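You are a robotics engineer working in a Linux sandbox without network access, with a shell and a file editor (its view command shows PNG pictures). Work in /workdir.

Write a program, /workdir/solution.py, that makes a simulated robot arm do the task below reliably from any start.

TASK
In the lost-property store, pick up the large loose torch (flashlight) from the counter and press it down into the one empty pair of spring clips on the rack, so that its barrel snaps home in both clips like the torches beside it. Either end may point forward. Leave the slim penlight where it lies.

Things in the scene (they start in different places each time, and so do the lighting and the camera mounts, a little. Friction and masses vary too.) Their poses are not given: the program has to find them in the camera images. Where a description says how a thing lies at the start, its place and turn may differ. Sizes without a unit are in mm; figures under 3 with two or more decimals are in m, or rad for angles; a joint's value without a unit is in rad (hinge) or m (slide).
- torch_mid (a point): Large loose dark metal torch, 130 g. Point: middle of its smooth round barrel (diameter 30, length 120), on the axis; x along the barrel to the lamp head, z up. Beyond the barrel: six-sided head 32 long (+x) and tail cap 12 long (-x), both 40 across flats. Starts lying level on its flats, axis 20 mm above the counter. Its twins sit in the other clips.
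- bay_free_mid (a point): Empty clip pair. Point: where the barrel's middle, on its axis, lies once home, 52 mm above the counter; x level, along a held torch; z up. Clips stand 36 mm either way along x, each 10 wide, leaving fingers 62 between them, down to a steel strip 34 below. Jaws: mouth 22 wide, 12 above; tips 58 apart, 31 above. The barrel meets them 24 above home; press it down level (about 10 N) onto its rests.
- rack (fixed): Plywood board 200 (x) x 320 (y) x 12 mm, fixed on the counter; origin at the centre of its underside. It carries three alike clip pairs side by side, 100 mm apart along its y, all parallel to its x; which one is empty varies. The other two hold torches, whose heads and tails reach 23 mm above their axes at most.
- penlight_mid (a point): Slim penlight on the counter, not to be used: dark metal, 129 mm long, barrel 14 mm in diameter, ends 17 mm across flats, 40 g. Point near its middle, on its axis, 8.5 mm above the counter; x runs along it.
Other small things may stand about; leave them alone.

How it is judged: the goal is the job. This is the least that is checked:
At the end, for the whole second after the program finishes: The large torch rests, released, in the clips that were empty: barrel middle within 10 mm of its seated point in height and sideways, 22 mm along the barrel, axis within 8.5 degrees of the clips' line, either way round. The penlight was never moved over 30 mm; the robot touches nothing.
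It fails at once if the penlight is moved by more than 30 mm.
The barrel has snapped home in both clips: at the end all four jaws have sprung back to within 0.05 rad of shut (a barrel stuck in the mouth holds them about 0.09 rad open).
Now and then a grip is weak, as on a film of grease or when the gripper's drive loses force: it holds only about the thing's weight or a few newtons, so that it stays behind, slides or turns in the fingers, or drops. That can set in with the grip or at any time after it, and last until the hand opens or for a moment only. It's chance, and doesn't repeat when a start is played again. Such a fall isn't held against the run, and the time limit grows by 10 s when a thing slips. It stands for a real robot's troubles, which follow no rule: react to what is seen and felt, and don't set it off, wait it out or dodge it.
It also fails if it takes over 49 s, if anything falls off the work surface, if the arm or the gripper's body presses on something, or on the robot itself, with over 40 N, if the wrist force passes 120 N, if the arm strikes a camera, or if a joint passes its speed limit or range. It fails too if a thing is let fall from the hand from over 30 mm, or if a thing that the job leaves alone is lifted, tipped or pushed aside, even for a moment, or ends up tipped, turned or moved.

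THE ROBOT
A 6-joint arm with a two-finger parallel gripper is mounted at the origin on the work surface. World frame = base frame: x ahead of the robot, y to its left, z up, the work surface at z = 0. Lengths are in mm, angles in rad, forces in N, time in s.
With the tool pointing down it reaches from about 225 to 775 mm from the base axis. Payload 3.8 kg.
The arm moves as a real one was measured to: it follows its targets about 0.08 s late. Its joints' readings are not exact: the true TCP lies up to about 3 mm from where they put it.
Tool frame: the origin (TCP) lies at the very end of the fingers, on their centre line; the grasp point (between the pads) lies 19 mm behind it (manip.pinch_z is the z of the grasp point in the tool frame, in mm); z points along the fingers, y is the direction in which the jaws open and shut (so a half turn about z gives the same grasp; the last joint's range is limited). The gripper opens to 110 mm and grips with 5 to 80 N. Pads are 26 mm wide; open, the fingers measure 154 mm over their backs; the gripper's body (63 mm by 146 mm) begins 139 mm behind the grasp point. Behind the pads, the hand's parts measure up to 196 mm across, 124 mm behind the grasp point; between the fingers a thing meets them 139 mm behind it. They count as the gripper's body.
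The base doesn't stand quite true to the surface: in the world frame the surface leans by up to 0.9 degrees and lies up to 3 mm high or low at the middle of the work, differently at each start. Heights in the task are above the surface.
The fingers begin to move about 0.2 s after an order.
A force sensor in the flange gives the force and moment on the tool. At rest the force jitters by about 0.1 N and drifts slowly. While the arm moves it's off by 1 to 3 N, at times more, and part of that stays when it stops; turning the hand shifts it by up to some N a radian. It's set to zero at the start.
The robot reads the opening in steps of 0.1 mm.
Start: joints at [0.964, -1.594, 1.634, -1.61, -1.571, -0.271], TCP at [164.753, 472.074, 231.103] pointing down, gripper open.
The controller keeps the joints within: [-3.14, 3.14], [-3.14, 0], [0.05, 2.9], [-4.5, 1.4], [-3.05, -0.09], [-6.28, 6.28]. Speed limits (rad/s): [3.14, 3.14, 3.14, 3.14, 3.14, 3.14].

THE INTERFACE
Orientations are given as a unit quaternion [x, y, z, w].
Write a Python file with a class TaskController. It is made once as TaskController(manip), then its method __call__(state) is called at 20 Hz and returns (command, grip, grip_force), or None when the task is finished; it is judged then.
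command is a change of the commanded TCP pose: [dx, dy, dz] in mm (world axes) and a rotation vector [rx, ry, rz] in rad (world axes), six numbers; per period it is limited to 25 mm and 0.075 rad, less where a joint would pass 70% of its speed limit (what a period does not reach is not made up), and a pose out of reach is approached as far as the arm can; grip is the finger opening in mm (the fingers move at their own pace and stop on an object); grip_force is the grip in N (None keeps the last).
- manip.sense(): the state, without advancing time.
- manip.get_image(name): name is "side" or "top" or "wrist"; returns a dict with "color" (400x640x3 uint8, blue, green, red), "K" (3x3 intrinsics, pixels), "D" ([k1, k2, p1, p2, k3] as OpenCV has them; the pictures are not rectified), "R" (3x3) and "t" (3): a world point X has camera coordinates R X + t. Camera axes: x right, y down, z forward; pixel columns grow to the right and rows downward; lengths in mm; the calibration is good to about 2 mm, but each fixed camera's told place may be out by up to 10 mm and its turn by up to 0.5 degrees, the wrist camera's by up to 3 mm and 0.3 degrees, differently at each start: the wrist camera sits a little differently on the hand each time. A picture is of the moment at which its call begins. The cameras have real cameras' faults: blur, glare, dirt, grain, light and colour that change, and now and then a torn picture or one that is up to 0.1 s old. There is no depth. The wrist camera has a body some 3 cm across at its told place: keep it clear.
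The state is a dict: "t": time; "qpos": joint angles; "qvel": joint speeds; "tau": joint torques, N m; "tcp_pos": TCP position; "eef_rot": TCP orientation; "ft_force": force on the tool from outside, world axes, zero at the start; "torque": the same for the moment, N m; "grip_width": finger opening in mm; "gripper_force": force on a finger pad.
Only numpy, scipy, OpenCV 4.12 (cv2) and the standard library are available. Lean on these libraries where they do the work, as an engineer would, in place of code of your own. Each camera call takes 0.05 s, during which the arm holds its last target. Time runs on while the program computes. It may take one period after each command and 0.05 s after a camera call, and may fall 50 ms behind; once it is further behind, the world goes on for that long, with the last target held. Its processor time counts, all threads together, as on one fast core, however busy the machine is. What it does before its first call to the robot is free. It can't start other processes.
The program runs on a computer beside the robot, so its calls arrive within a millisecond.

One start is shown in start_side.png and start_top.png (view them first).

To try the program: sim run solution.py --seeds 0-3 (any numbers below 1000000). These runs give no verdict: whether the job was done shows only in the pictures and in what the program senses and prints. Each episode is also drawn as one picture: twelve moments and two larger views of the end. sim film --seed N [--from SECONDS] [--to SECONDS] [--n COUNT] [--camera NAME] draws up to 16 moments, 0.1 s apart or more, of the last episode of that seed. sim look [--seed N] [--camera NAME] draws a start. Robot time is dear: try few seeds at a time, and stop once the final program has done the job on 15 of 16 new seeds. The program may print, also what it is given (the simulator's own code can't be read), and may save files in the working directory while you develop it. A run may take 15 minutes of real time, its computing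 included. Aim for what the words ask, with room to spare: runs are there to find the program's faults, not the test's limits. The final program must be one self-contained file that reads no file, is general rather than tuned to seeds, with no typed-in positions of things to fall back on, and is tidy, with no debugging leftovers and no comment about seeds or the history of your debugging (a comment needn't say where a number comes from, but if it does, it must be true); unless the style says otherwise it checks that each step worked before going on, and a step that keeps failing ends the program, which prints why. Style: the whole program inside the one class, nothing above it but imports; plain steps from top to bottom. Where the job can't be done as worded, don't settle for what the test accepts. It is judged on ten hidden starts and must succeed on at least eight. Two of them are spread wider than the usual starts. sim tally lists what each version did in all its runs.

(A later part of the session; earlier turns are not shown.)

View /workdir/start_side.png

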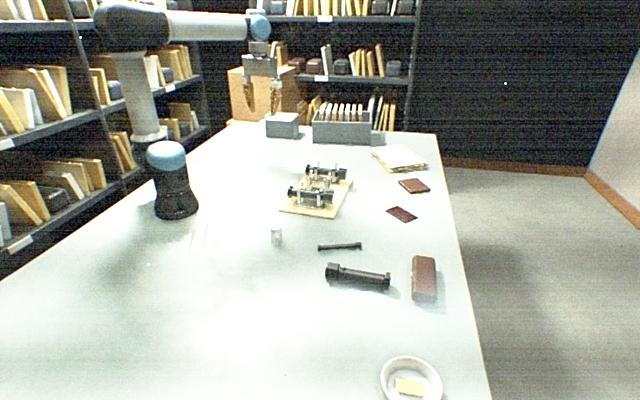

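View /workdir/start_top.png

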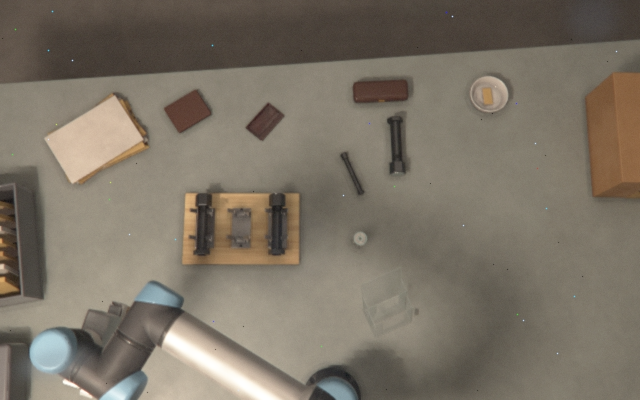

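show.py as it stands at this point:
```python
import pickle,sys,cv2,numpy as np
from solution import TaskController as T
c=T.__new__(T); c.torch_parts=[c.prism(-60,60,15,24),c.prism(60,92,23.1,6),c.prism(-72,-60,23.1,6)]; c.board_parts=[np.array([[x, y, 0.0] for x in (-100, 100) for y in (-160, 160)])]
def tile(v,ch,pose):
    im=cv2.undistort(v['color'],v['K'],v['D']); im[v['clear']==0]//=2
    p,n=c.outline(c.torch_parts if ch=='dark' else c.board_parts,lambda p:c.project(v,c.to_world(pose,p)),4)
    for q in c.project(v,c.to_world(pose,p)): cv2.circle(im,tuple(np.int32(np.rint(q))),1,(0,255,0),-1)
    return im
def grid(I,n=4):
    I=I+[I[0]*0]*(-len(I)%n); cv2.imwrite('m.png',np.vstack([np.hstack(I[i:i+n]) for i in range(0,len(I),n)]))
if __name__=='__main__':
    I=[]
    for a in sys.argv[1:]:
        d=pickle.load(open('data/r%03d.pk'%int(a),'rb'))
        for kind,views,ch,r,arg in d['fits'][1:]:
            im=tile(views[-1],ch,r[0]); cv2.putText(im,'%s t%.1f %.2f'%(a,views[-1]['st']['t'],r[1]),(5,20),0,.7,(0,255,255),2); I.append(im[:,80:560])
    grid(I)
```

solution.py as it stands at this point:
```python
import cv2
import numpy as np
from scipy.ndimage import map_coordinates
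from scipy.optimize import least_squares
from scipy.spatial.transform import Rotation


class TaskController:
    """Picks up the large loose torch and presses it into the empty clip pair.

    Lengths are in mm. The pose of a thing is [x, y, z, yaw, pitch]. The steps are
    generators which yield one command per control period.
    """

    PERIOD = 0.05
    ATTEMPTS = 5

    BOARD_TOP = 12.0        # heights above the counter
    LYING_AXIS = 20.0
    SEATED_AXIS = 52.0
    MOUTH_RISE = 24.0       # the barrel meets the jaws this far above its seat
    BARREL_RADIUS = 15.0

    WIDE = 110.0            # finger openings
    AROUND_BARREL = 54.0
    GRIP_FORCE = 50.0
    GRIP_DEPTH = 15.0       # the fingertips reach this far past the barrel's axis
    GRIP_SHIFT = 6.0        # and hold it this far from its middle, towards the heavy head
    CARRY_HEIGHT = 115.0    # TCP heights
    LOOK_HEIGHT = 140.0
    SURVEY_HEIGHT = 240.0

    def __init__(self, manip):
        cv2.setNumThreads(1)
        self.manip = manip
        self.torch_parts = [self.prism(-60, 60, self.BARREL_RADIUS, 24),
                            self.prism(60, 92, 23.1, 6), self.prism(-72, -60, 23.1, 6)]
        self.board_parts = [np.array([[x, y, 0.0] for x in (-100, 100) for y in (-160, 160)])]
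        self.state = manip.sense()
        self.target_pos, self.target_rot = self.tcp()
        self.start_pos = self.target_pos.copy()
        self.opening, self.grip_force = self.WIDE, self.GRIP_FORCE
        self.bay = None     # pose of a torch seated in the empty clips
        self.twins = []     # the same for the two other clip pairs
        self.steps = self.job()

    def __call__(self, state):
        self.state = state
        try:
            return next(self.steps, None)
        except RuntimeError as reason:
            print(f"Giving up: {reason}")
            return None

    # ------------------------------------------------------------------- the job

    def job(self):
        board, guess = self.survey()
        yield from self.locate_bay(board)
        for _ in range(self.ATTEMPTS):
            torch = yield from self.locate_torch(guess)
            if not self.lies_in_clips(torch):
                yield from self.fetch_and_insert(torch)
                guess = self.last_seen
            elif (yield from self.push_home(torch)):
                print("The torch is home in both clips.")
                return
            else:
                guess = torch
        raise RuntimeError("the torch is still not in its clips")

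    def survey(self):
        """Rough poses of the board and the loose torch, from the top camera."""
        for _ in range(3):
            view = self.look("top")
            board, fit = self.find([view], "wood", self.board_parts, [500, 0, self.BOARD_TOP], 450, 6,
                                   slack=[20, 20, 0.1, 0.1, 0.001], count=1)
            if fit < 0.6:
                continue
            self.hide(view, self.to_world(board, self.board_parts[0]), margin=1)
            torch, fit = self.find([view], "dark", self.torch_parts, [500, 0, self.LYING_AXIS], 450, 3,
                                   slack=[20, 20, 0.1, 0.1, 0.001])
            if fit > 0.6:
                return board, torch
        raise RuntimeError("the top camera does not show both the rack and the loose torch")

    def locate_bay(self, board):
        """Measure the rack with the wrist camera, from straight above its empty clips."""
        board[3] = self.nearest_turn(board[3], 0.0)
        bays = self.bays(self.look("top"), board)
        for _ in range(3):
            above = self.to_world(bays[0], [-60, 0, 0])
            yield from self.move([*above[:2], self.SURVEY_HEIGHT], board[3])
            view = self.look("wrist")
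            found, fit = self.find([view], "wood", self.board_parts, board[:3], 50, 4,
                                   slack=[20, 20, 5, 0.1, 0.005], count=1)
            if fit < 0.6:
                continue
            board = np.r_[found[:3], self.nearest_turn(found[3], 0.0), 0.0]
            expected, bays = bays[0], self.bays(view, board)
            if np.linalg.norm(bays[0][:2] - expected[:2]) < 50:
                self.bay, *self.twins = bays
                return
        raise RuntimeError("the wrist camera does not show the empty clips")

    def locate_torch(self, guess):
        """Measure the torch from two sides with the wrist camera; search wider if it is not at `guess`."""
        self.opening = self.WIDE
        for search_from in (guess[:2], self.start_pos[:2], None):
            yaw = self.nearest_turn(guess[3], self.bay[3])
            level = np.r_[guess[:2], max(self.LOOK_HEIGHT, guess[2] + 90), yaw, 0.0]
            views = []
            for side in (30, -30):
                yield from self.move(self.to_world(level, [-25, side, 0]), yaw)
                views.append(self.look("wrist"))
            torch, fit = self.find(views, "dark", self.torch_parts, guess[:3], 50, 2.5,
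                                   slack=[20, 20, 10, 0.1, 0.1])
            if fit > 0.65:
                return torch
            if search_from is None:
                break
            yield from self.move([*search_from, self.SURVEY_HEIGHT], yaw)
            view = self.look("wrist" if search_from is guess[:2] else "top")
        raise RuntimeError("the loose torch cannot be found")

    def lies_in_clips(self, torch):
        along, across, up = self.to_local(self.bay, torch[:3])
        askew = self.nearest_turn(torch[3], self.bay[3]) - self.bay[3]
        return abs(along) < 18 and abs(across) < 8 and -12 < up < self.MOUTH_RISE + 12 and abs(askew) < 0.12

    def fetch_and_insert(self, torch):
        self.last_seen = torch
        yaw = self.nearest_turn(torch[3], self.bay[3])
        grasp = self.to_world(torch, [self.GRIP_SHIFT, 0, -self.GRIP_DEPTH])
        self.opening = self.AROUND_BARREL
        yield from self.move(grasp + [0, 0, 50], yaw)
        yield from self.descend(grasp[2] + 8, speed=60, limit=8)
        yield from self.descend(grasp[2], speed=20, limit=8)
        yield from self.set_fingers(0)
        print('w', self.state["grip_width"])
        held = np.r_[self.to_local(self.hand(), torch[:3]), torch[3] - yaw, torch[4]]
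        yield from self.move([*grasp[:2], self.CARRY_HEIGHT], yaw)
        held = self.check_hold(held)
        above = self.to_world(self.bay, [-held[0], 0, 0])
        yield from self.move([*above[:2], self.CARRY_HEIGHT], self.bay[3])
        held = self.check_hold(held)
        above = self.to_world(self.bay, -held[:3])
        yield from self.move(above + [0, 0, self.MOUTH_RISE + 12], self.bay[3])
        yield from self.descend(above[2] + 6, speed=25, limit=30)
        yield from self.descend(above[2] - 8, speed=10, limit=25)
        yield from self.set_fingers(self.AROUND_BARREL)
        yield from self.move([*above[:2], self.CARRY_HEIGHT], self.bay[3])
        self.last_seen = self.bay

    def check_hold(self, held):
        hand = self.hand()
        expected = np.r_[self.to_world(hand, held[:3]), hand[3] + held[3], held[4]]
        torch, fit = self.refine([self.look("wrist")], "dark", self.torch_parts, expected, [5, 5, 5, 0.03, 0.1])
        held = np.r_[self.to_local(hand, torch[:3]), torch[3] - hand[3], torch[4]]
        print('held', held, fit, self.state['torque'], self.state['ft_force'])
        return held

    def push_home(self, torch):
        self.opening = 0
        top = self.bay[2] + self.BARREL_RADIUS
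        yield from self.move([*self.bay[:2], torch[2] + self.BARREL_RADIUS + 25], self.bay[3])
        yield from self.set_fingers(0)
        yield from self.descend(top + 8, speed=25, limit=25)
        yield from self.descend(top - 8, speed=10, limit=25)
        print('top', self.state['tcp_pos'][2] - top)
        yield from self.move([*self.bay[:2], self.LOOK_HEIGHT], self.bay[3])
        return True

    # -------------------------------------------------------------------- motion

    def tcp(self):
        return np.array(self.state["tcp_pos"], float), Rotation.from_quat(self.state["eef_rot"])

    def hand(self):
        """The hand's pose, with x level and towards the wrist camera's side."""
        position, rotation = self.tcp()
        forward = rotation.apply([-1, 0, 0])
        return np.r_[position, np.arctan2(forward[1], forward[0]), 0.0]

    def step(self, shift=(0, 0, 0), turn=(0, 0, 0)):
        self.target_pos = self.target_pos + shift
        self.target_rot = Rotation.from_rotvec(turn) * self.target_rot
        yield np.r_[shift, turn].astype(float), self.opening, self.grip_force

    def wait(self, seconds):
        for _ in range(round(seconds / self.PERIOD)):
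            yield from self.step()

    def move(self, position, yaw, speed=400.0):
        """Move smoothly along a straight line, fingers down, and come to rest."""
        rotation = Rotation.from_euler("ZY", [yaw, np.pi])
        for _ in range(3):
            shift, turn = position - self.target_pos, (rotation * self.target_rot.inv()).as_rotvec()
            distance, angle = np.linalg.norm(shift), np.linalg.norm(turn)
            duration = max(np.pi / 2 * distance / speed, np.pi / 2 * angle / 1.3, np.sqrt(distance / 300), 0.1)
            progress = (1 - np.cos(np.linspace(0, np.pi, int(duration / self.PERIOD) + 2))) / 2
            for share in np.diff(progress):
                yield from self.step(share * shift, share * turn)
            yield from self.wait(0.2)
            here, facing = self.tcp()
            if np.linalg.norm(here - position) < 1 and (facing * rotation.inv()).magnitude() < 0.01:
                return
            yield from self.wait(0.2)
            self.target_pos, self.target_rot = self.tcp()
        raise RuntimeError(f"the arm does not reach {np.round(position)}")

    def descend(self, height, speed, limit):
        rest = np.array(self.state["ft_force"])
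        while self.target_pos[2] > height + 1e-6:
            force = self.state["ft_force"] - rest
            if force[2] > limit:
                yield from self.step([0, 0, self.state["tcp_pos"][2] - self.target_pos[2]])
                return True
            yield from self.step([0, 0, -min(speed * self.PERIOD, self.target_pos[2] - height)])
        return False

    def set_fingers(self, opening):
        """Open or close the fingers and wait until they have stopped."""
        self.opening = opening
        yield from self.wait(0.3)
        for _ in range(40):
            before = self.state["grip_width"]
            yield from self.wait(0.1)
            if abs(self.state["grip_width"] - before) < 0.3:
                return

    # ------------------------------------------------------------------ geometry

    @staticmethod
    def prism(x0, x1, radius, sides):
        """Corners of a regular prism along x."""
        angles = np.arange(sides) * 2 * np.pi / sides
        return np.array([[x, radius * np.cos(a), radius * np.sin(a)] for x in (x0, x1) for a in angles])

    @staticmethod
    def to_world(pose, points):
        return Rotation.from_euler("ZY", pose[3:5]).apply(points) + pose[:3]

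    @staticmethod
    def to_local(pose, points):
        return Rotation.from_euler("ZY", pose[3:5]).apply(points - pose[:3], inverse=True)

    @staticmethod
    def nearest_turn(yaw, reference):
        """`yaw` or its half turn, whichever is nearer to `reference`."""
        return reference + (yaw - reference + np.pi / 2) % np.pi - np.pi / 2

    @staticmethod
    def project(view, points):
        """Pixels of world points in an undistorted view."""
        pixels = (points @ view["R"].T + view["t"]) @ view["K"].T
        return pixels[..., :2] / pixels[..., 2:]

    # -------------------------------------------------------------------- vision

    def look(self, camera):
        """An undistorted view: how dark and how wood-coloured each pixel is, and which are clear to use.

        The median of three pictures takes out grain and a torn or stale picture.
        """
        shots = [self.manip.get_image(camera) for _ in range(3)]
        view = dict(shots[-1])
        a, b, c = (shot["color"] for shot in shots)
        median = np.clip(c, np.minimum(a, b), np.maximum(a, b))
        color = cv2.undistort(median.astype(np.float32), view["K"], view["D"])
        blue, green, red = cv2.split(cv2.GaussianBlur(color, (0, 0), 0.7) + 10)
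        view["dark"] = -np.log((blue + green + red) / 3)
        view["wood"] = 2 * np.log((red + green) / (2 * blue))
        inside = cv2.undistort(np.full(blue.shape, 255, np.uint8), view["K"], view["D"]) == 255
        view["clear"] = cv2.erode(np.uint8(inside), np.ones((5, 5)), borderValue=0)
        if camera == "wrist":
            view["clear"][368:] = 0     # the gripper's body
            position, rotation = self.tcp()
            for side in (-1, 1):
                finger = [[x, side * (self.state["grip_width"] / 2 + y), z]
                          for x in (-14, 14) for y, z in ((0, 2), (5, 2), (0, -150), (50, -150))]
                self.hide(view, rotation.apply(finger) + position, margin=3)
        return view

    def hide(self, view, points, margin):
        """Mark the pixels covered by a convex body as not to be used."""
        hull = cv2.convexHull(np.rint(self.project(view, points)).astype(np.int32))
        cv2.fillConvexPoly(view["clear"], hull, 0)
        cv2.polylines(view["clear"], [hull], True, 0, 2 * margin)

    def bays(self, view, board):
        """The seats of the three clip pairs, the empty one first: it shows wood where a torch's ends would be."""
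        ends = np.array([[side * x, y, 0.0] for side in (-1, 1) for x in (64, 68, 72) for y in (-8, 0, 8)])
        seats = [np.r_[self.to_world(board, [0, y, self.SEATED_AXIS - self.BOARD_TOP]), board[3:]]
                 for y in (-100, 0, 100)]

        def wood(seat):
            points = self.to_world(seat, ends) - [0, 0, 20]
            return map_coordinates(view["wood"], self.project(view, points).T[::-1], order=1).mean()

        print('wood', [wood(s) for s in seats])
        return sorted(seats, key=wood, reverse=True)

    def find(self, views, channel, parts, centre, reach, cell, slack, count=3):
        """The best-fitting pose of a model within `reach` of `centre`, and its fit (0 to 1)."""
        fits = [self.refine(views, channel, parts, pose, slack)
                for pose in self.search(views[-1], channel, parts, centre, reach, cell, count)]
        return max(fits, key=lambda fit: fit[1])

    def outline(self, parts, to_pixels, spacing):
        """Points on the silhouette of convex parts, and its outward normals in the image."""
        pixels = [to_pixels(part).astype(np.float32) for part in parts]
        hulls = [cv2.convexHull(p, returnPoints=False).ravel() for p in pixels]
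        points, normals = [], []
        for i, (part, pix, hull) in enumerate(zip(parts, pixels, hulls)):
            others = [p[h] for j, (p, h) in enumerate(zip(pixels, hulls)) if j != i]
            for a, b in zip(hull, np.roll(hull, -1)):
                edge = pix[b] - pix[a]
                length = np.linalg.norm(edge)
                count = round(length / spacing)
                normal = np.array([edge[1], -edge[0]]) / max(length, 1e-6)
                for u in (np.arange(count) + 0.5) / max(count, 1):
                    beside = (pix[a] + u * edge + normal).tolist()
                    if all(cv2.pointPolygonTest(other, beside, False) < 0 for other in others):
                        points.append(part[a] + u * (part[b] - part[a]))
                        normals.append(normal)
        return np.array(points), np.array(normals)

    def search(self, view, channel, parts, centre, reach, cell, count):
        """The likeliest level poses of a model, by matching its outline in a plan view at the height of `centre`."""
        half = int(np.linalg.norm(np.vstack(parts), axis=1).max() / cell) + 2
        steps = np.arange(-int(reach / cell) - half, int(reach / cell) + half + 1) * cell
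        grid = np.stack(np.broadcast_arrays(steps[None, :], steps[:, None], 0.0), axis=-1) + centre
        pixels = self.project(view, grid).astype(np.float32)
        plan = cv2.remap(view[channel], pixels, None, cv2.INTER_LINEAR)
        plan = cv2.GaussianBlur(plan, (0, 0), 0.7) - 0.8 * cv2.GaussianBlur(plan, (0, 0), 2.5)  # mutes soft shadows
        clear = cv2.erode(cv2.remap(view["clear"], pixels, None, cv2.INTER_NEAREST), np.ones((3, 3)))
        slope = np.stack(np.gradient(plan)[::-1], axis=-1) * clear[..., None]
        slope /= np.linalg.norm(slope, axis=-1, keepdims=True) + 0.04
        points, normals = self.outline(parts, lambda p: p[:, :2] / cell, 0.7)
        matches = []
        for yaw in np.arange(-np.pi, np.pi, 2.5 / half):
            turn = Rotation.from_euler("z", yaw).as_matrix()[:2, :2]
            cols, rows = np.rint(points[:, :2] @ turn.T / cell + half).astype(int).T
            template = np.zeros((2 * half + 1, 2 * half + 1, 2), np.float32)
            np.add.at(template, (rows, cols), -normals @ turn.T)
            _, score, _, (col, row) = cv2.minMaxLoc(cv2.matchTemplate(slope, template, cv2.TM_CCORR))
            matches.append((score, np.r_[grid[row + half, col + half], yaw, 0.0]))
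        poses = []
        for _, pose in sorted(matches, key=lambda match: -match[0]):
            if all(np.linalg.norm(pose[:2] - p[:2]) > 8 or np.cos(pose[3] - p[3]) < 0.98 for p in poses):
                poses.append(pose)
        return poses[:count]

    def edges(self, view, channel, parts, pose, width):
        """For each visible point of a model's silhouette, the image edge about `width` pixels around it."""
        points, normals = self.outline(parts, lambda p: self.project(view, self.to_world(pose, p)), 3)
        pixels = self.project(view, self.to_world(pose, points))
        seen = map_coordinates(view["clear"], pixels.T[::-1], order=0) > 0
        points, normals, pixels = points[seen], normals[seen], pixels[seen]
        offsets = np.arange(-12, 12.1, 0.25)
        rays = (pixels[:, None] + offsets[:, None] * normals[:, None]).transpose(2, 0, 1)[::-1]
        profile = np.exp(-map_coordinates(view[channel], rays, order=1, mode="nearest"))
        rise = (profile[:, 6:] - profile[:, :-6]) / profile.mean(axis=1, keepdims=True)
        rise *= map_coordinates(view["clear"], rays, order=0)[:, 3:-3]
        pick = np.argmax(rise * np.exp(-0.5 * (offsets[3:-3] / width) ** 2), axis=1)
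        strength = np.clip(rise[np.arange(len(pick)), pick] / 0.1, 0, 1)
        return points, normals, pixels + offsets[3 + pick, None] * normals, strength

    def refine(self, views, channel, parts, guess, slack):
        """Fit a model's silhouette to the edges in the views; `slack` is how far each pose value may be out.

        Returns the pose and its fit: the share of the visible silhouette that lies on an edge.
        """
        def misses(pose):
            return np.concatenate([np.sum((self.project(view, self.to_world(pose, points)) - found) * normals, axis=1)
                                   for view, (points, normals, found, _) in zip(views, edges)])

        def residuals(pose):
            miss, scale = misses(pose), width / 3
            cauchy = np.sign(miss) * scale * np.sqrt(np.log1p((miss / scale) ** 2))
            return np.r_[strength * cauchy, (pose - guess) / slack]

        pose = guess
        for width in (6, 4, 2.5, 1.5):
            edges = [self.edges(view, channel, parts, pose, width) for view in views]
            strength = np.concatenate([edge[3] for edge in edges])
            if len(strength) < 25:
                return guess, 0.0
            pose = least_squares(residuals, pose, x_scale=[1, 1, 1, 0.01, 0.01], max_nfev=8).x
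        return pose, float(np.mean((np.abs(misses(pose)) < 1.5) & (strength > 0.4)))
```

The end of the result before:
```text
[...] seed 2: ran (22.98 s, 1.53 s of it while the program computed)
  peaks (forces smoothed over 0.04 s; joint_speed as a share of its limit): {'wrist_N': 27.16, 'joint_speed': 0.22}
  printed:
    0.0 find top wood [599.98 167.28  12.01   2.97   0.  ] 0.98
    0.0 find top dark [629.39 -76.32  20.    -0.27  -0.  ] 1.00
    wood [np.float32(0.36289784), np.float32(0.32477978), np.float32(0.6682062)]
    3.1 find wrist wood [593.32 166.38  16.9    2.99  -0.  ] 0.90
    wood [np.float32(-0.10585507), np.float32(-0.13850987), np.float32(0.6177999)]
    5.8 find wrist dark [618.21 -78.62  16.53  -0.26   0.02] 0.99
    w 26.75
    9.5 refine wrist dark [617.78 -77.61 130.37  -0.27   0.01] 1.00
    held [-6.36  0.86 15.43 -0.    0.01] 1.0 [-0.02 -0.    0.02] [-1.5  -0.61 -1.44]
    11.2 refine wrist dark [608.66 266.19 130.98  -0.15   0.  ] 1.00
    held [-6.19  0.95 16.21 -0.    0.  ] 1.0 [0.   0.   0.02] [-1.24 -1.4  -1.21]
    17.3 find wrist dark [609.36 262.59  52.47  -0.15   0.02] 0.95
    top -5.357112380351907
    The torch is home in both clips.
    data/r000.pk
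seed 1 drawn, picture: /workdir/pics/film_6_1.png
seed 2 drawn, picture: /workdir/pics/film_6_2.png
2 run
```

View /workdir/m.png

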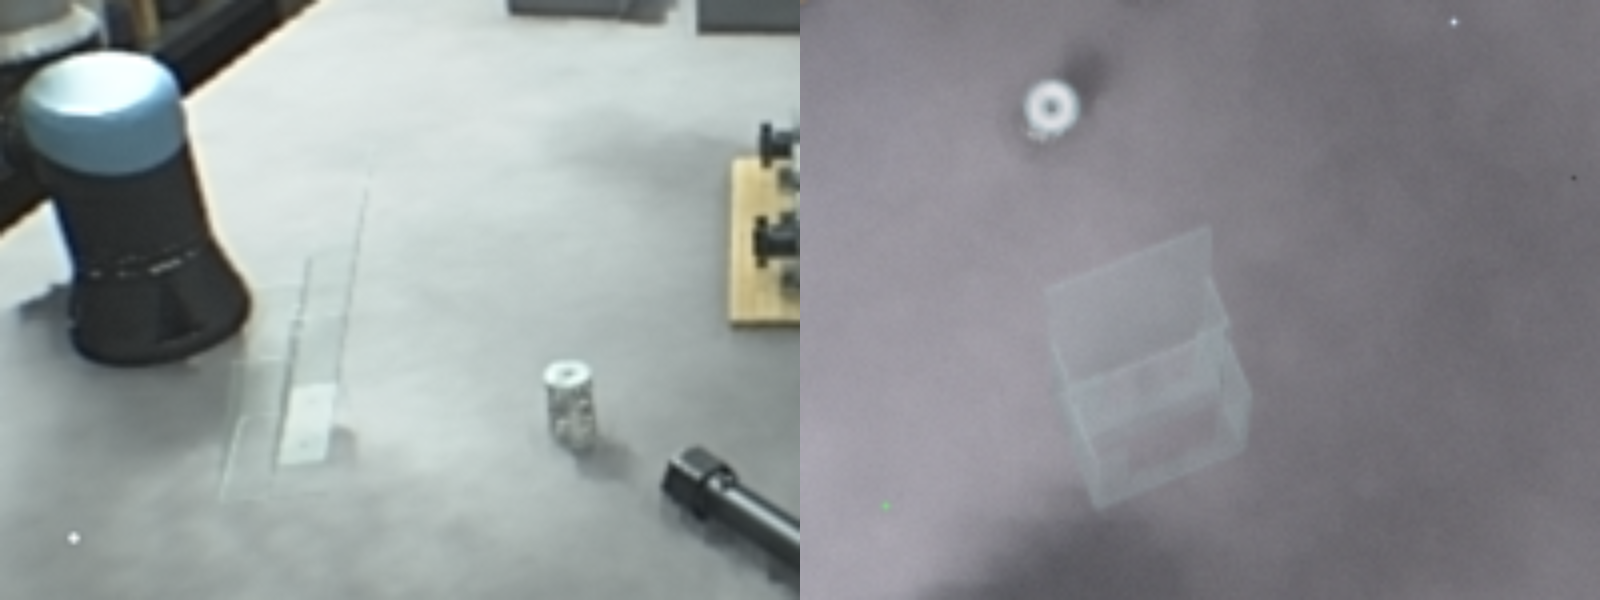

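```bash
cd /workdir; python3 show.py 1 0; cat > flog.py <<'E'
import pickle,sys,numpy as np
np.set_printoptions(precision=2,suppress=True,linewidth=160)
d=pickle.load(open('data/r%03d.pk'%int(sys.argv[1]),'rb'))
for st,tp,o in d['log'][::int(sys.argv[4]) if len(sys.argv)>4 else 1]:
    if float(sys.argv[2])<st['t']<float(sys.argv[3]): print('%.2f'%st['t'],st['tcp_pos'],'%.1f'%tp[2],st['ft_force'],st['torque'],o,'%.1f %.1f'%(st['grip_width'],st['gripper_force']))
E
python3 flog.py 1 6 9.7 2; python3 flog.py 1 12.4 15.2;  python3 flog.py 1 18 22.6 2
```

View /workdir/m.png

View /workdir/pics/film_6_1.png

```text
6.46 [ 531.21 -212.36  138.77] 127.3 [-6.26  2.12  1.46] [0.   0.18 0.05] 54.0 110.0 0.0
6.56 [ 536.7  -213.11  129.73] 107.8 [-6.38  2.62  2.2 ] [0.02 0.19 0.05] 54.0 110.0 0.0
6.66 [ 546.85 -214.23  111.81] 85.3 [-6.54  0.99  0.87] [-0.01  0.11  0.05] 54.0 84.0 0.0
6.76 [ 559.12 -215.49   89.68] 65.9 [-5.05  1.38  0.78] [0.   0.01 0.06] 54.0 58.2 0.0
6.86 [ 570.26 -216.59   69.36] 54.6 [-4.42  2.77 -1.12] [-0.01 -0.07  0.05] 54.0 54.5 0.0
6.96 [ 577.29 -217.23   56.31] 53.1 [-5.47  2.29 -1.11] [-0.02 -0.13  0.05] 54.0 54.0 0.0
7.06 [ 579.32 -217.48   52.87] 53.1 [-5.09  1.51 -0.31] [-0.02 -0.    0.05] 54.0 54.0 0.0
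7.16 [ 579.64 -217.61   52.99] 50.1 [-5.53  1.62  0.05] [-0.02  0.04  0.05] 54.0 54.0 0.0
7.26 [ 579.89 -217.78   51.12] 44.1 [-5.56  1.26  0.89] [-0.01  0.02  0.05] 54.0 54.0 0.0
7.36 [ 579.72 -217.68   45.29] 38.1 [-6.25  1.37  1.02] [-0.01  0.03  0.05] 54.0 54.0 0.0
7.46 [ 579.69 -217.67   39.24] 32.1 [-5.2   1.55  1.1 ] [-0.01  0.02  0.06] 54.0 54.0 0.0
7.56 [ 579.69 -217.67   33.23] 26.1 [-5.54  1.33  0.35] [-0.01  0.04  0.06] 54.0 54.0 0.0
7.66 [ 579.68 -217.67   27.22] 20.1 [-5.83  0.98  0.84] [-0.02  0.02  0.05] 54.0 54.0 0.0
7.76 [ 579.68 -217.66   21.22] 14.1 [-5.05  0.73  1.51] [-0.01  0.03  0.04] 54.0 54.0 0.0
7.86 [ 579.69 -217.67   15.22] 10.1 [-5.53  1.71  0.22] [-0.01  0.04  0.05] 54.0 54.0 0.0
7.96 [ 579.55 -217.58   10.56] 8.1 [-4.91  1.65  0.16] [0.   0.05 0.05] 54.0 54.0 0.0
8.06 [ 579.64 -217.64    8.44] 6.1 [-5.69  2.25  0.84] [-0.01  0.03  0.05] 54.0 54.0 0.0
8.16 [ 579.67 -217.66    6.49] 4.1 [-4.73  1.92  0.51] [-0.01  0.04  0.04] 54.0 54.0 0.0
8.26 [ 579.68 -217.66    4.5 ] 3.1 [-5.56  1.61  0.47] [-0.02  0.05  0.05] 0 54.0 0.0
8.36 [ 579.6  -217.62    3.16] 3.1 [-5.25  1.34  0.29] [-0.    0.04  0.06] 0 54.0 0.0
8.46 [ 579.66 -217.65    3.11] 3.1 [-5.48  1.5   0.69] [-0.01  0.05  0.05] 0 54.0 0.0
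8.56 [ 579.64 -217.73    3.13] 3.1 [-1.06  7.47  0.09] [ 1.78 -1.26  0.04] 0 28.0 8.7
8.66 [ 579.67 -217.64    3.12] 3.1 [-5.38  1.51  0.22] [0.03 0.01 0.05] 0 26.8 49.9
8.76 [ 579.67 -217.64    3.12] 4.8 [-5.29  1.65  0.44] [0.02 0.02 0.05] 0 26.8 49.9
8.86 [ 579.39 -217.48    4.39] 17.2 [-5.6   1.08 -2.66] [-0.02  0.04  0.06] 0 26.8 49.9
8.96 [ 579.16 -217.36   14.38] 39.2 [-6.08  1.94 -3.93] [-0.03  0.01  0.05] 0 26.8 49.9
9.06 [ 579.34 -217.47   34.67] 65.8 [-4.15  1.1  -3.46] [-0.02  0.03  0.06] 0 26.8 49.9
9.16 [ 579.61 -217.62   60.62] 90.8 [-5.44  1.85 -1.09] [-0.04  0.01  0.05] 0 26.8 49.9
9.26 [ 579.83 -217.75   86.21] 108.6 [-4.95  2.14 -0.2 ] [-0.03  0.    0.05] 0 26.8 49.9
9.36 [ 579.98 -217.83  105.55] 115.0 [-5.56  0.83  0.3 ] [-0.03 -0.    0.06] 0 26.8 49.9
9.46 [ 580.01 -217.85  114.33] 115.0 [-5.21  1.82 -0.66] [-0.03 -0.    0.05] 0 26.8 49.9
9.56 [ 579.72 -217.68  115.08] 115.0 [-4.85  1.72 -1.41] [-0.02  0.03  0.05] 0 26.8 49.9
12.41 [560.66 228.9   75.34] 75.6 [-3.65 -0.46 -1.05] [-0.02  0.01  0.01] 0 26.8 49.9
12.46 [560.8  228.93  75.3 ] 75.6 [-3.64 -0.38 -0.67] [-0.01 -0.    0.01] 0 26.8 49.9
12.51 [560.88 228.95  75.39] 74.4 [-3.53 -0.21 -0.44] [-0.01  0.01  0.01] 0 26.8 49.9
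12.56 [560.95 228.96  75.32] 73.1 [-3.27 -0.27 -0.04] [-0.    0.    0.02] 0 26.8 49.9
12.61 [561.02 228.98  74.63] 71.9 [-3.5   0.08 -0.16] [-0.02 -0.    0.  ] 0 26.8 49.9
12.66 [560.98 228.98  73.47] 70.6 [-3.75 -0.16 -0.19] [-0.    0.01 -0.  ] 0 26.8 49.9
12.71 [560.94 228.97  72.2 ] 69.4 [-3.56 -0.49  0.05] [-0.01  0.01  0.  ] 0 26.8 49.9
12.76 [560.93 228.97  70.93] 68.1 [-3.98 -0.2  -0.13] [-0.01  0.02  0.  ] 0 26.8 49.9
12.81 [560.92 228.97  69.67] 66.9 [-3.59 -0.01 -0.89] [-0.  0. -0.] 0 26.8 49.9
12.86 [560.93 228.97  68.43] 65.6 [-3.47 -0.15 -0.83] [ 0.   -0.    0.01] 0 26.8 49.9
12.91 [560.92 228.96  67.17] 64.4 [-2.89 -0.23 -0.95] [-0.01  0.01  0.01] 0 26.8 49.9
12.96 [560.92 228.97  65.92] 63.1 [-3.03 -0.03 -0.45] [-0.01  0.    0.02] 0 26.8 49.9
13.01 [560.92 228.96  64.67] 61.9 [-3.4  -1.03 -0.35] [-0.01  0.01  0.02] 0 26.8 49.9
13.06 [560.92 228.96  63.42] 60.6 [-3.58 -0.27 -0.68] [-0.02  0.    0.01] 0 26.8 49.9
13.11 [560.92 228.96  62.17] 59.4 [-3.43  0.24 -0.48] [0.   0.01 0.01] 0 26.8 49.9
13.16 [560.92 228.97  60.92] 58.1 [-3.84 -0.36 -0.63] [-0.01 -0.    0.01] 0 26.8 49.9
13.21 [560.94 228.94  59.68] 56.9 [-3.48 -1.07  1.14] [-0.28 -0.06 -0.03] 0 26.8 49.9
13.26 [561.13 228.76  58.59] 55.6 [-2.61 -2.32  2.06] [-0.81 -0.19 -0.01] 0 26.8 49.9
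13.31 [561.25 228.7   57.46] 54.4 [-2.58 -1.78  3.4 ] [-0.65 -0.09 -0.06] 0 26.8 49.9
13.36 [561.31 228.71  56.3 ] 53.1 [-2.64 -2.5   3.58] [-0.74 -0.13 -0.06] 0 26.8 49.9
13.41 [561.35 228.78  55.12] 51.9 [-3.11 -2.02  3.93] [-0.45 -0.1  -0.03] 0 26.8 49.9
13.46 [561.36 228.8   53.9 ] 50.6 [-2.86 -1.74  4.17] [-0.46 -0.11 -0.04] 0 26.8 49.9
13.51 [561.34 228.81  52.64] 49.4 [-3.08 -1.41  3.88] [-0.46 -0.11 -0.04] 0 26.8 49.9
13.56 [561.3  228.81  51.35] 48.1 [-2.92 -1.7   3.21] [-0.44 -0.11 -0.04] 0 26.8 49.9
13.61 [561.26 228.81  50.05] 46.9 [-2.82 -1.97  2.11] [-0.45 -0.12 -0.04] 0 26.8 49.9
13.66 [561.22 228.79  48.74] 45.6 [-2.62 -1.71  1.61] [-0.45 -0.1  -0.04] 0 26.8 49.9
13.71 [561.17 228.78  47.43] 45.1 [-3.16 -1.57  0.6 ] [-0.45 -0.1  -0.04] 0 26.8 49.9
13.76 [561.09 228.77  46.17] 44.6 [-2.82 -1.5  -0.15] [-0.45 -0.12 -0.06] 0 26.8 49.9
13.81 [561.   228.75  45.29] 44.1 [-2.63 -1.86 -0.96] [-0.48 -0.1  -0.04] 0 26.8 49.9
13.86 [560.98 228.75  44.69] 43.6 [-2.84 -1.28 -1.29] [-0.46 -0.11 -0.04] 0 26.8 49.9
13.91 [560.98 228.75  44.16] 43.1 [-2.9  -1.69 -1.21] [-0.48 -0.1  -0.03] 0 26.8 49.9
13.96 [560.97 228.74  43.64] 42.6 [-3.31 -1.32 -1.37] [-0.48 -0.1  -0.04] 0 26.8 49.9
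14.01 [560.95 228.74  43.13] 42.1 [-2.87 -1.74 -1.66] [-0.48 -0.09 -0.05] 0 26.8 49.9
14.06 [560.94 228.74  42.6 ] 41.6 [-2.9  -1.57 -1.84] [-0.47 -0.09 -0.04] 0 26.8 49.9
14.11 [560.92 228.73  42.08] 41.1 [-2.99 -1.75 -1.73] [-0.48 -0.1  -0.04] 0 26.8 49.9
14.16 [560.9  228.73  41.56] 40.6 [-2.93 -1.39 -1.72] [-0.48 -0.09 -0.04] 0 26.8 49.9
14.21 [560.88 228.73  41.04] 40.1 [-2.97 -1.58 -1.98] [-0.47 -0.09 -0.03] 0 26.8 49.9
14.26 [560.86 228.73  40.51] 39.6 [-3.07 -1.96 -2.14] [-0.48 -0.08 -0.05] 0 26.8 49.9
14.31 [560.85 228.72  39.99] 39.1 [-3.02 -1.58 -2.56] [-0.48 -0.08 -0.03] 0 26.8 49.9
14.36 [560.84 228.72  39.48] 38.6 [-3.5  -1.69 -2.65] [-0.47 -0.07 -0.02] 0 26.8 49.9
14.41 [560.82 228.72  38.97] 38.1 [-3.41 -1.43 -3.01] [-0.48 -0.08 -0.04] 0 26.8 49.9
14.46 [560.81 228.72  38.45] 37.6 [-3.44 -1.28 -3.47] [-0.47 -0.08 -0.03] 0 26.8 49.9
14.51 [560.8  228.73  37.94] 37.1 [-3.25 -1.24 -3.44] [-0.46 -0.08 -0.04] 0 26.8 49.9
14.56 [560.8  228.73  37.44] 36.6 [-3.26 -1.22 -3.29] [-0.46 -0.08 -0.04] 0 26.8 49.9
14.61 [560.8  228.72  36.93] 36.1 [-3.11 -1.79 -2.84] [-0.6  -0.11 -0.06] 0 26.8 49.9
14.66 [560.83 228.66  36.45] 35.6 [-2.96 -2.   -2.83] [-0.63 -0.11 -0.07] 0 26.8 49.9
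14.71 [560.84 228.66  35.96] 35.1 [-2.94 -1.8  -2.7 ] [-0.58 -0.1  -0.05] 0 26.8 49.9
14.76 [560.86 228.66  35.48] 34.6 [-2.76 -2.13 -2.27] [-0.74 -0.12 -0.02] 0 26.8 49.9
14.81 [560.89 228.63  35.01] 34.1 [-2.93 -2.39 -1.51] [-0.68 -0.07 -0.02] 0 26.8 49.9
14.86 [561.07 228.67  34.79] 33.6 [-4.49 -2.46  6.53] [-0.78  0.45 -0.02] 0 26.8 50.0
14.91 [561.34 228.72  34.67] 33.1 [-5.45 -2.55 10.95] [-0.81  0.68 -0.02] 0 26.8 50.0
14.96 [561.6  228.78  34.57] 32.6 [-6.1  -2.81 15.07] [-0.85  0.9  -0.01] 0 26.8 50.1
15.01 [561.86 228.83  34.46] 32.1 [-6.66 -3.35 19.82] [-0.9   1.12 -0.01] 0 26.8 50.1
15.06 [562.12 228.88  34.36] 31.6 [-7.15 -2.96 24.02] [-0.94  1.32 -0.01] 0 26.8 50.2
15.11 [562.39 228.93  34.25] 31.6 [-7.95 -3.71 28.19] [-0.95  1.52 -0.  ] 54.0 26.8 50.2
15.16 [562.62 228.97  34.17] 31.6 [-8.39 -3.46 31.02] [-0.98  1.65  0.01] 54.0 26.8 50.3
18.37 [546.85 200.21 144.82] 134.5 [-3.6  -0.97  1.77] [-0.15  0.1   0.01] 0 110.0 0.0
18.47 [549.88 205.33 136.67] 118.1 [-3.74 -1.34  2.41] [-0.14  0.08  0.02] 0 110.0 0.0
18.57 [554.87 214.63 121.43] 101.7 [-4.63 -1.4   1.22] [-0.04  0.03  0.03] 0 84.0 0.0
18.67 [560.08 224.68 104.81] 91.6 [-2.68 -0.51 -0.51] [ 0.08 -0.02  0.02] 0 44.0 0.0
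18.77 [563.55 231.62  93.24] 90.3 [-3.17  1.13 -0.97] [ 0.15 -0.07  0.  ] 0 8.2 0.0
18.87 [564.63 233.58  90.06] 90.3 [-3.17 -0.55  0.42] [0.03 0.01 0.01] 0 1.0 0.0
18.97 [564.92 233.69  90.15] 90.3 [-3.35 -0.85  0.46] [-0.01  0.01  0.02] 0 0.4 0.0
19.07 [564.96 233.67  90.25] 90.3 [-3.35 -0.88  0.5 ] [-0.01  0.02  0.02] 0 0.4 0.0
19.17 [564.97 233.67  90.27] 90.3 [-3.45 -0.97  0.46] [-0.01  0.02  0.02] 0 0.4 0.0
19.27 [564.97 233.66  90.27] 90.3 [-3.55 -1.1   0.4 ] [-0.01  0.03  0.02] 0 0.4 0.0
19.37 [564.97 233.66  90.27] 89.0 [-3.47 -1.1   0.4 ] [-0.01  0.03  0.03] 0 0.4 0.0
19.47 [565.08 233.68  89.45] 86.5 [-3.6  -1.09  0.82] [-0.02  0.01  0.03] 0 0.4 0.0
19.57 [565.   233.67  87.01] 84.0 [-3.36 -0.61  0.33] [-0.01  0.02  0.  ] 0 0.4 0.0
19.67 [564.98 233.66  84.48] 81.5 [-4.1  -0.41  0.58] [-0.01  0.03  0.01] 0 0.4 0.0
19.77 [564.98 233.66  81.97] 79.0 [-3.31 -0.77  0.08] [-0.    0.02  0.02] 0 0.4 0.0
19.87 [564.94 233.66  79.57] 78.4 [-3.18 -0.59 -0.34] [-0.02  0.02  0.01] 0 0.4 0.0
19.97 [564.95 233.65  78.56] 77.4 [-3.19 -0.14  0.54] [-0.01  0.01  0.01] 0 0.4 0.0
20.07 [564.97 233.66  77.62] 76.4 [-3.94 -0.59  0.58] [-0.02  0.03  0.02] 0 0.4 0.0
20.17 [564.97 233.66  76.62] 75.4 [-3.46 -0.13  0.32] [-0.    0.01  0.01] 0 0.4 0.0
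20.27 [564.97 233.66  75.61] 74.4 [-3.17 -0.06  0.13] [-0.01  0.01  0.  ] 0 0.4 0.0
20.37 [564.97 233.66  74.61] 73.4 [-3.35 -0.45  0.29] [-0.02  0.01  0.02] 0 0.4 0.0
20.47 [564.97 233.66  73.62] 72.4 [-3.16 -0.47  0.06] [-0.02  0.01  0.02] 0 0.4 0.0
20.57 [564.98 233.66  72.62] 71.4 [-3.19 -0.64  0.46] [-0.01  0.02  0.01] 0 0.4 0.0
20.67 [564.97 233.66  71.62] 70.4 [-3.25 -0.62  0.52] [-0.02  0.02  0.03] 0 0.4 0.0
20.77 [564.97 233.66  70.62] 69.4 [-3.4  -0.74  0.87] [-0.01  0.02  0.02] 0 0.4 0.0
20.87 [564.97 233.66  69.62] 68.4 [-3.46 -0.95  0.46] [-0.01  0.02  0.03] 0 0.4 0.0
20.97 [564.97 233.66  68.62] 67.4 [-3.22 -0.41  0.51] [-0.01  0.03  0.01] 0 0.4 0.0
21.07 [564.97 233.66  67.62] 66.4 [-3.39 -0.45  0.74] [-0.02  0.02 -0.  ] 0 0.4 0.0
21.17 [564.98 233.67  66.63] 65.4 [-3.31 -0.39  1.38] [0.01 0.04 0.03] 0 0.4 0.6
21.27 [565.12 233.73  65.85] 64.4 [-3.59  0.01  4.65] [0.1  0.25 0.01] 0 0.4 2.2
21.37 [565.33 233.89  65.19] 63.4 [-4.12  0.75  8.51] [0.38 0.39 0.  ] 0 0.4 4.0
21.47 [565.51 234.05  64.51] 64.5 [-4.92  1.53 11.86] [0.66 0.53 0.02] 0 0.4 5.7
21.57 [565.34 234.08  65.29] 76.2 [-3.49  1.17  5.13] [0.64 0.03 0.01] 0 0.4 3.1
21.67 [564.6  233.62  73.85] 96.0 [-3.4 -0.3 -1.6] [-0.02  0.03  0.02] 0 0.4 0.0
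21.77 [564.79 233.62  92.06] 117.5 [-3.16 -0.72 -0.6 ] [-0.01  0.01  0.01] 0 0.4 0.0
21.87 [565.08 233.68 113.46] 133.9 [-3.76 -1.47  1.03] [-0.01  0.02  0.01] 0 0.4 0.0
21.97 [565.29 233.73 131.08] 140.0 [-3.8  -0.51  0.71] [-0.02  0.01  0.  ] 0 0.4 0.0
22.07 [565.37 233.74 139.43] 140.0 [-2.32 -0.23  1.11] [-0.    0.    0.01] 0 0.4 0.0
22.17 [565.09 233.69 140.18] 140.0 [-3.02 -0.09 -0.18] [-0.02  0.01  0.  ] 0 0.4 0.0
```

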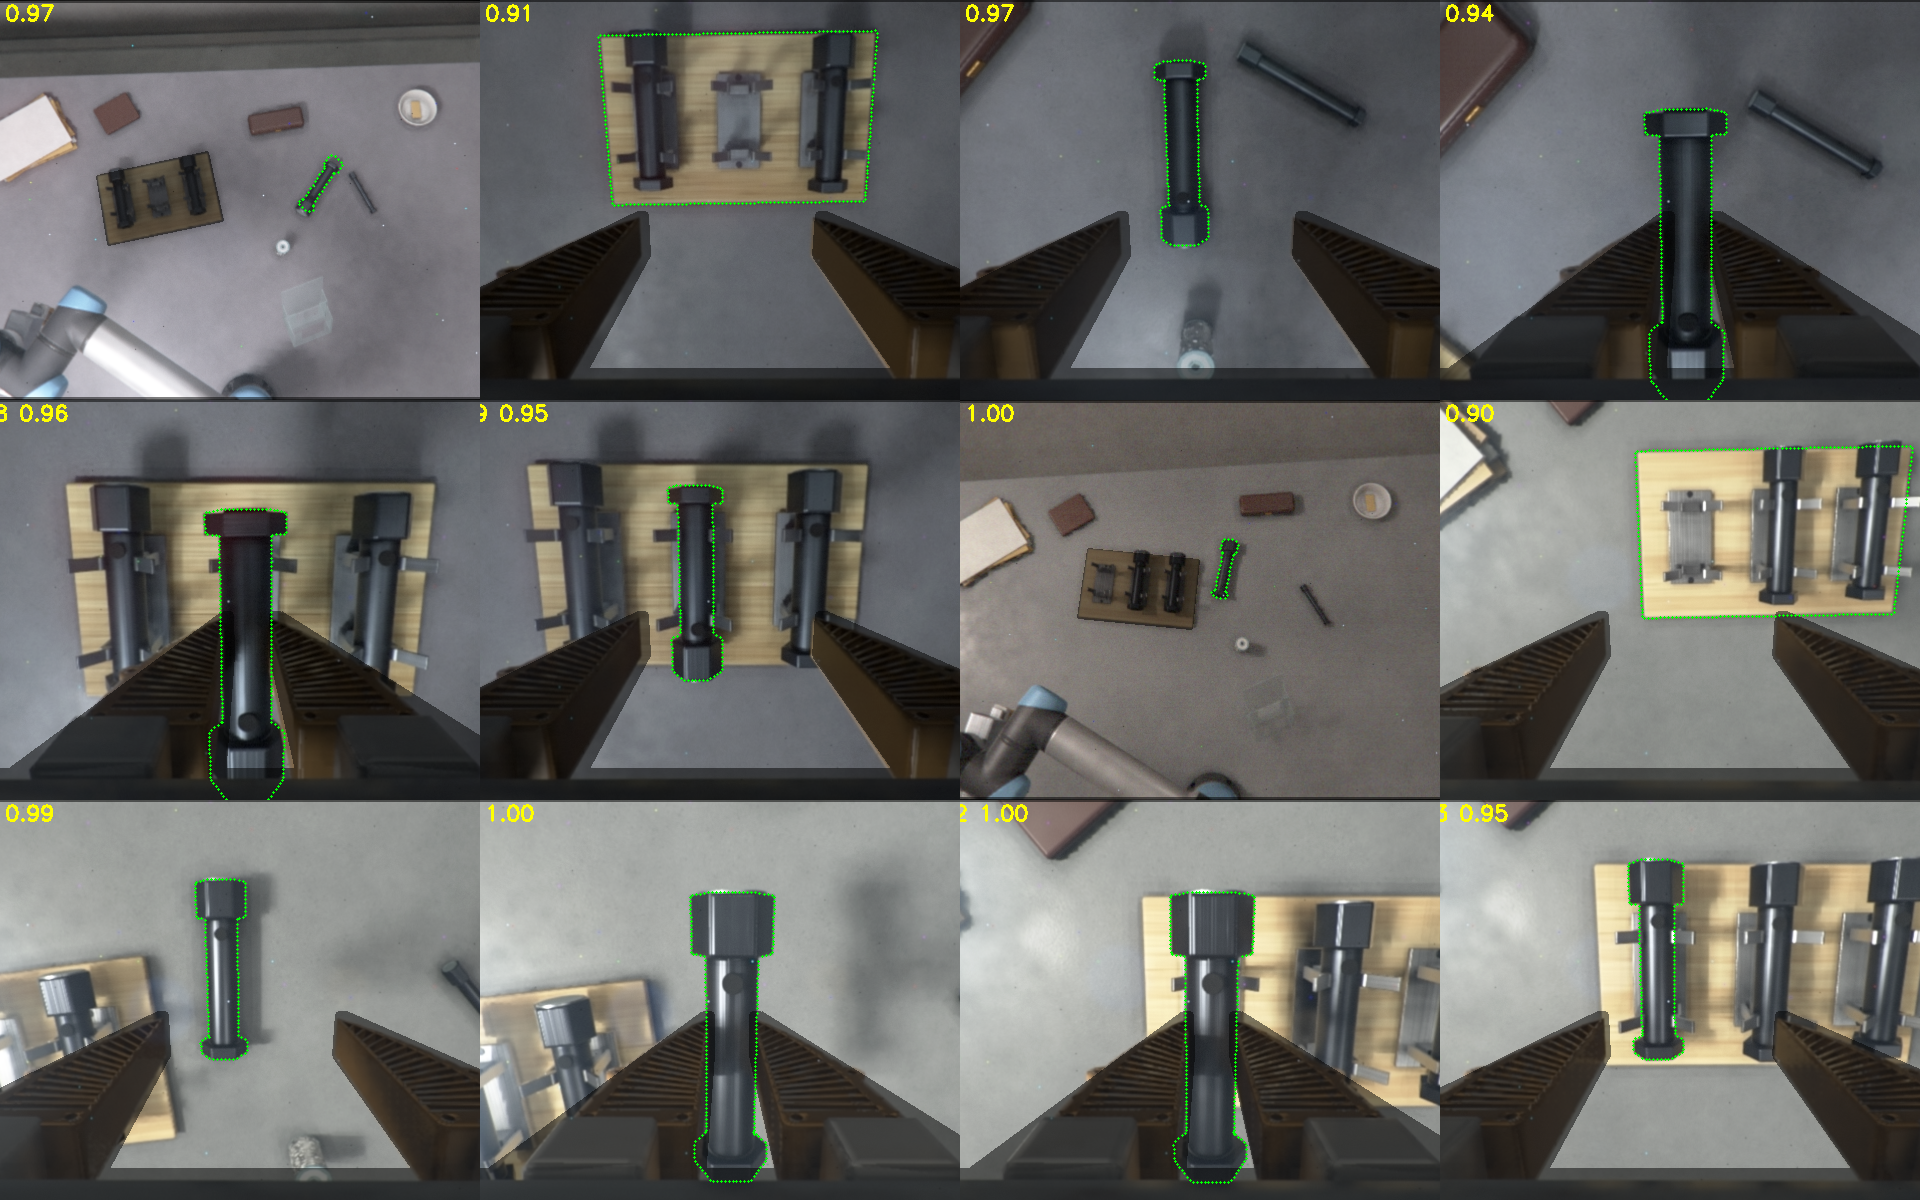

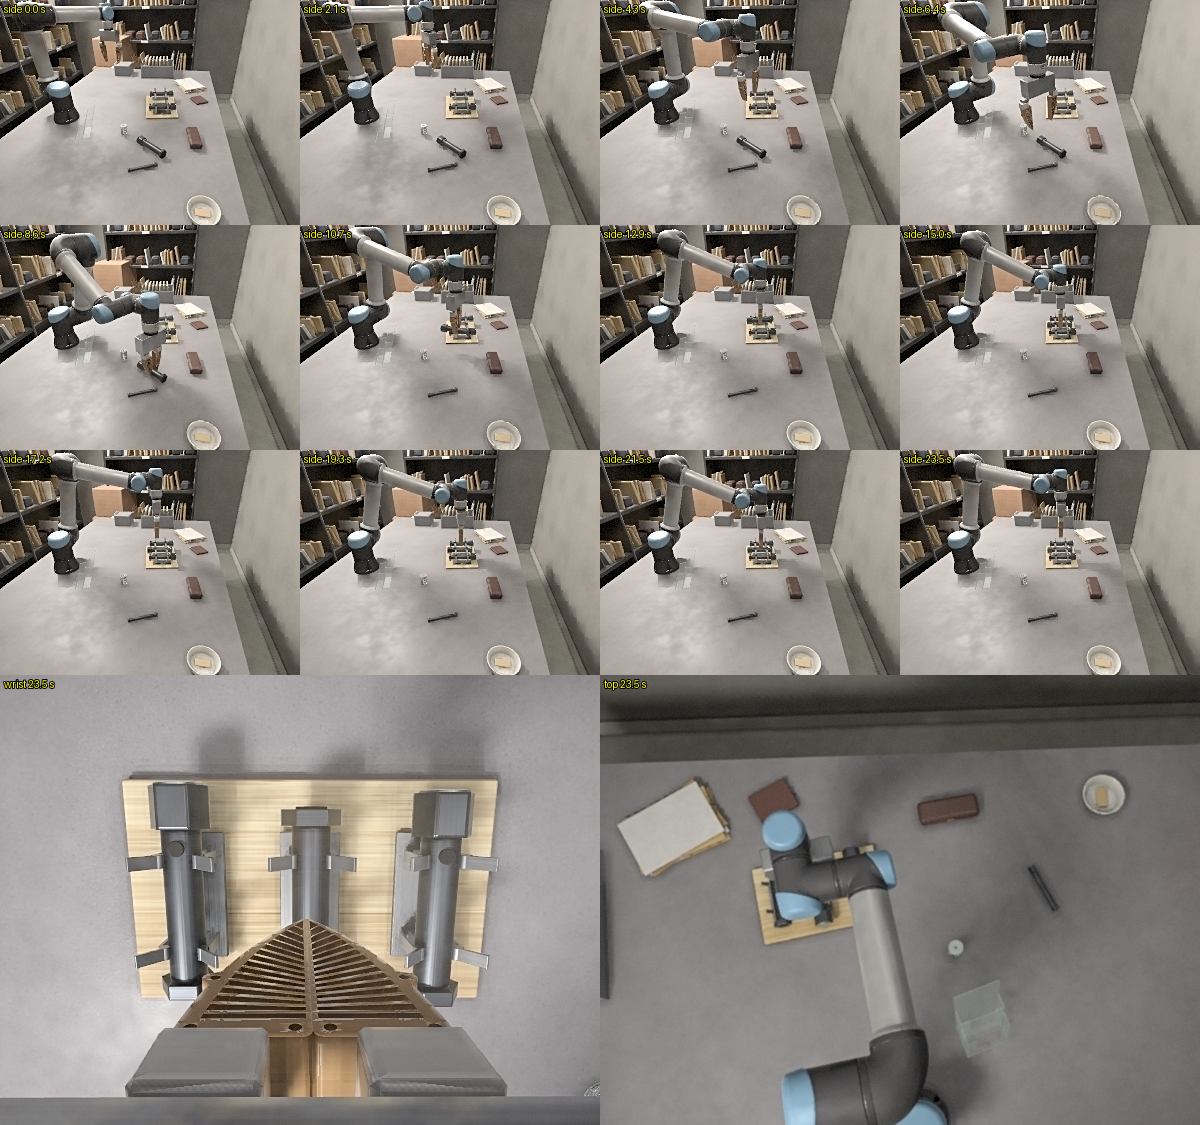

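```bash
cd /workdir; python3 - <<'E'
import re
s=open('solution.py').read()
s=s.replace('''        blue, green, red = cv2.split(cv2.GaussianBlur(color, (0, 0), 0.7) + 10)
        view["dark"] = -np.log((blue + green + red) / 3)
        view["wood"] = 2 * np.log((red + green) / (2 * blue))
''','''        blue, green, red = cv2.split(cv2.GaussianBlur(color, (0, 0), 0.7) + 10)
        view["dark"] = -np.log((blue + green + red) / 3)
        view["wood"] = 2 * np.log((red + green) / (2 * blue))
''')
E
cat > t2.py <<'E'
import pickle,cv2,numpy as np
from show import c
np.set_printoptions(precision=2,suppress=True)
for n in (1,0):
    d=pickle.load(open('data/r%03d.pk'%n,'rb'))
    k,(v,),ch,r,arg=d['fits'][2]
    col=cv2.GaussianBlur(cv2.undistort(v['color'].astype(np.float32),v['K'],v['D']),(0,0),.7)+10
    b,g,rr=cv2.split(col); m=col.mean()
    for name,x in dict(old=2*np.log((rr+g)/2/b),lin=-np.log(np.clip(1.5-((rr+g)-2*b)/m,.1,9)),ratio=-np.log(b/(rr+g+b)*3)*3, sq=-np.log(np.clip(2-((rr+g)/2/b)**2*.6,.1,9))).items():
        v['wood']=x; print(n,name,c.refine([v],'wood',c.board_parts,r[0],[20,20,5,.1,.005]))
E
python3 t2.py
```

```text
1 old (array([564.99, 233.64,  15.97,  -2.95,  -0.  ]), 0.9209621993127147)
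1 lin (array([565.09, 233.35,  10.64,  -2.95,  -0.  ]), 0.8989547038327527)
1 ratio (array([565.  , 233.64,  15.82,  -2.95,  -0.  ]), 0.9209621993127147)
1 sq (array([565.14, 233.56,  13.81,  -2.95,  -0.  ]), 0.896551724137931)
0 old (array([593.33, 166.36,  16.89,   2.99,  -0.  ]), 0.8928571428571429)
0 lin (array([593.03, 164.92,  11.45,   2.99,   0.  ]), 0.8817204301075269)
0 ratio (array([593.33, 166.36,  16.84,   2.99,  -0.  ]), 0.8928571428571429)
0 sq (array([593.19, 166.05,  15.22,   2.99,  -0.  ]), 0.8709677419354839)
```

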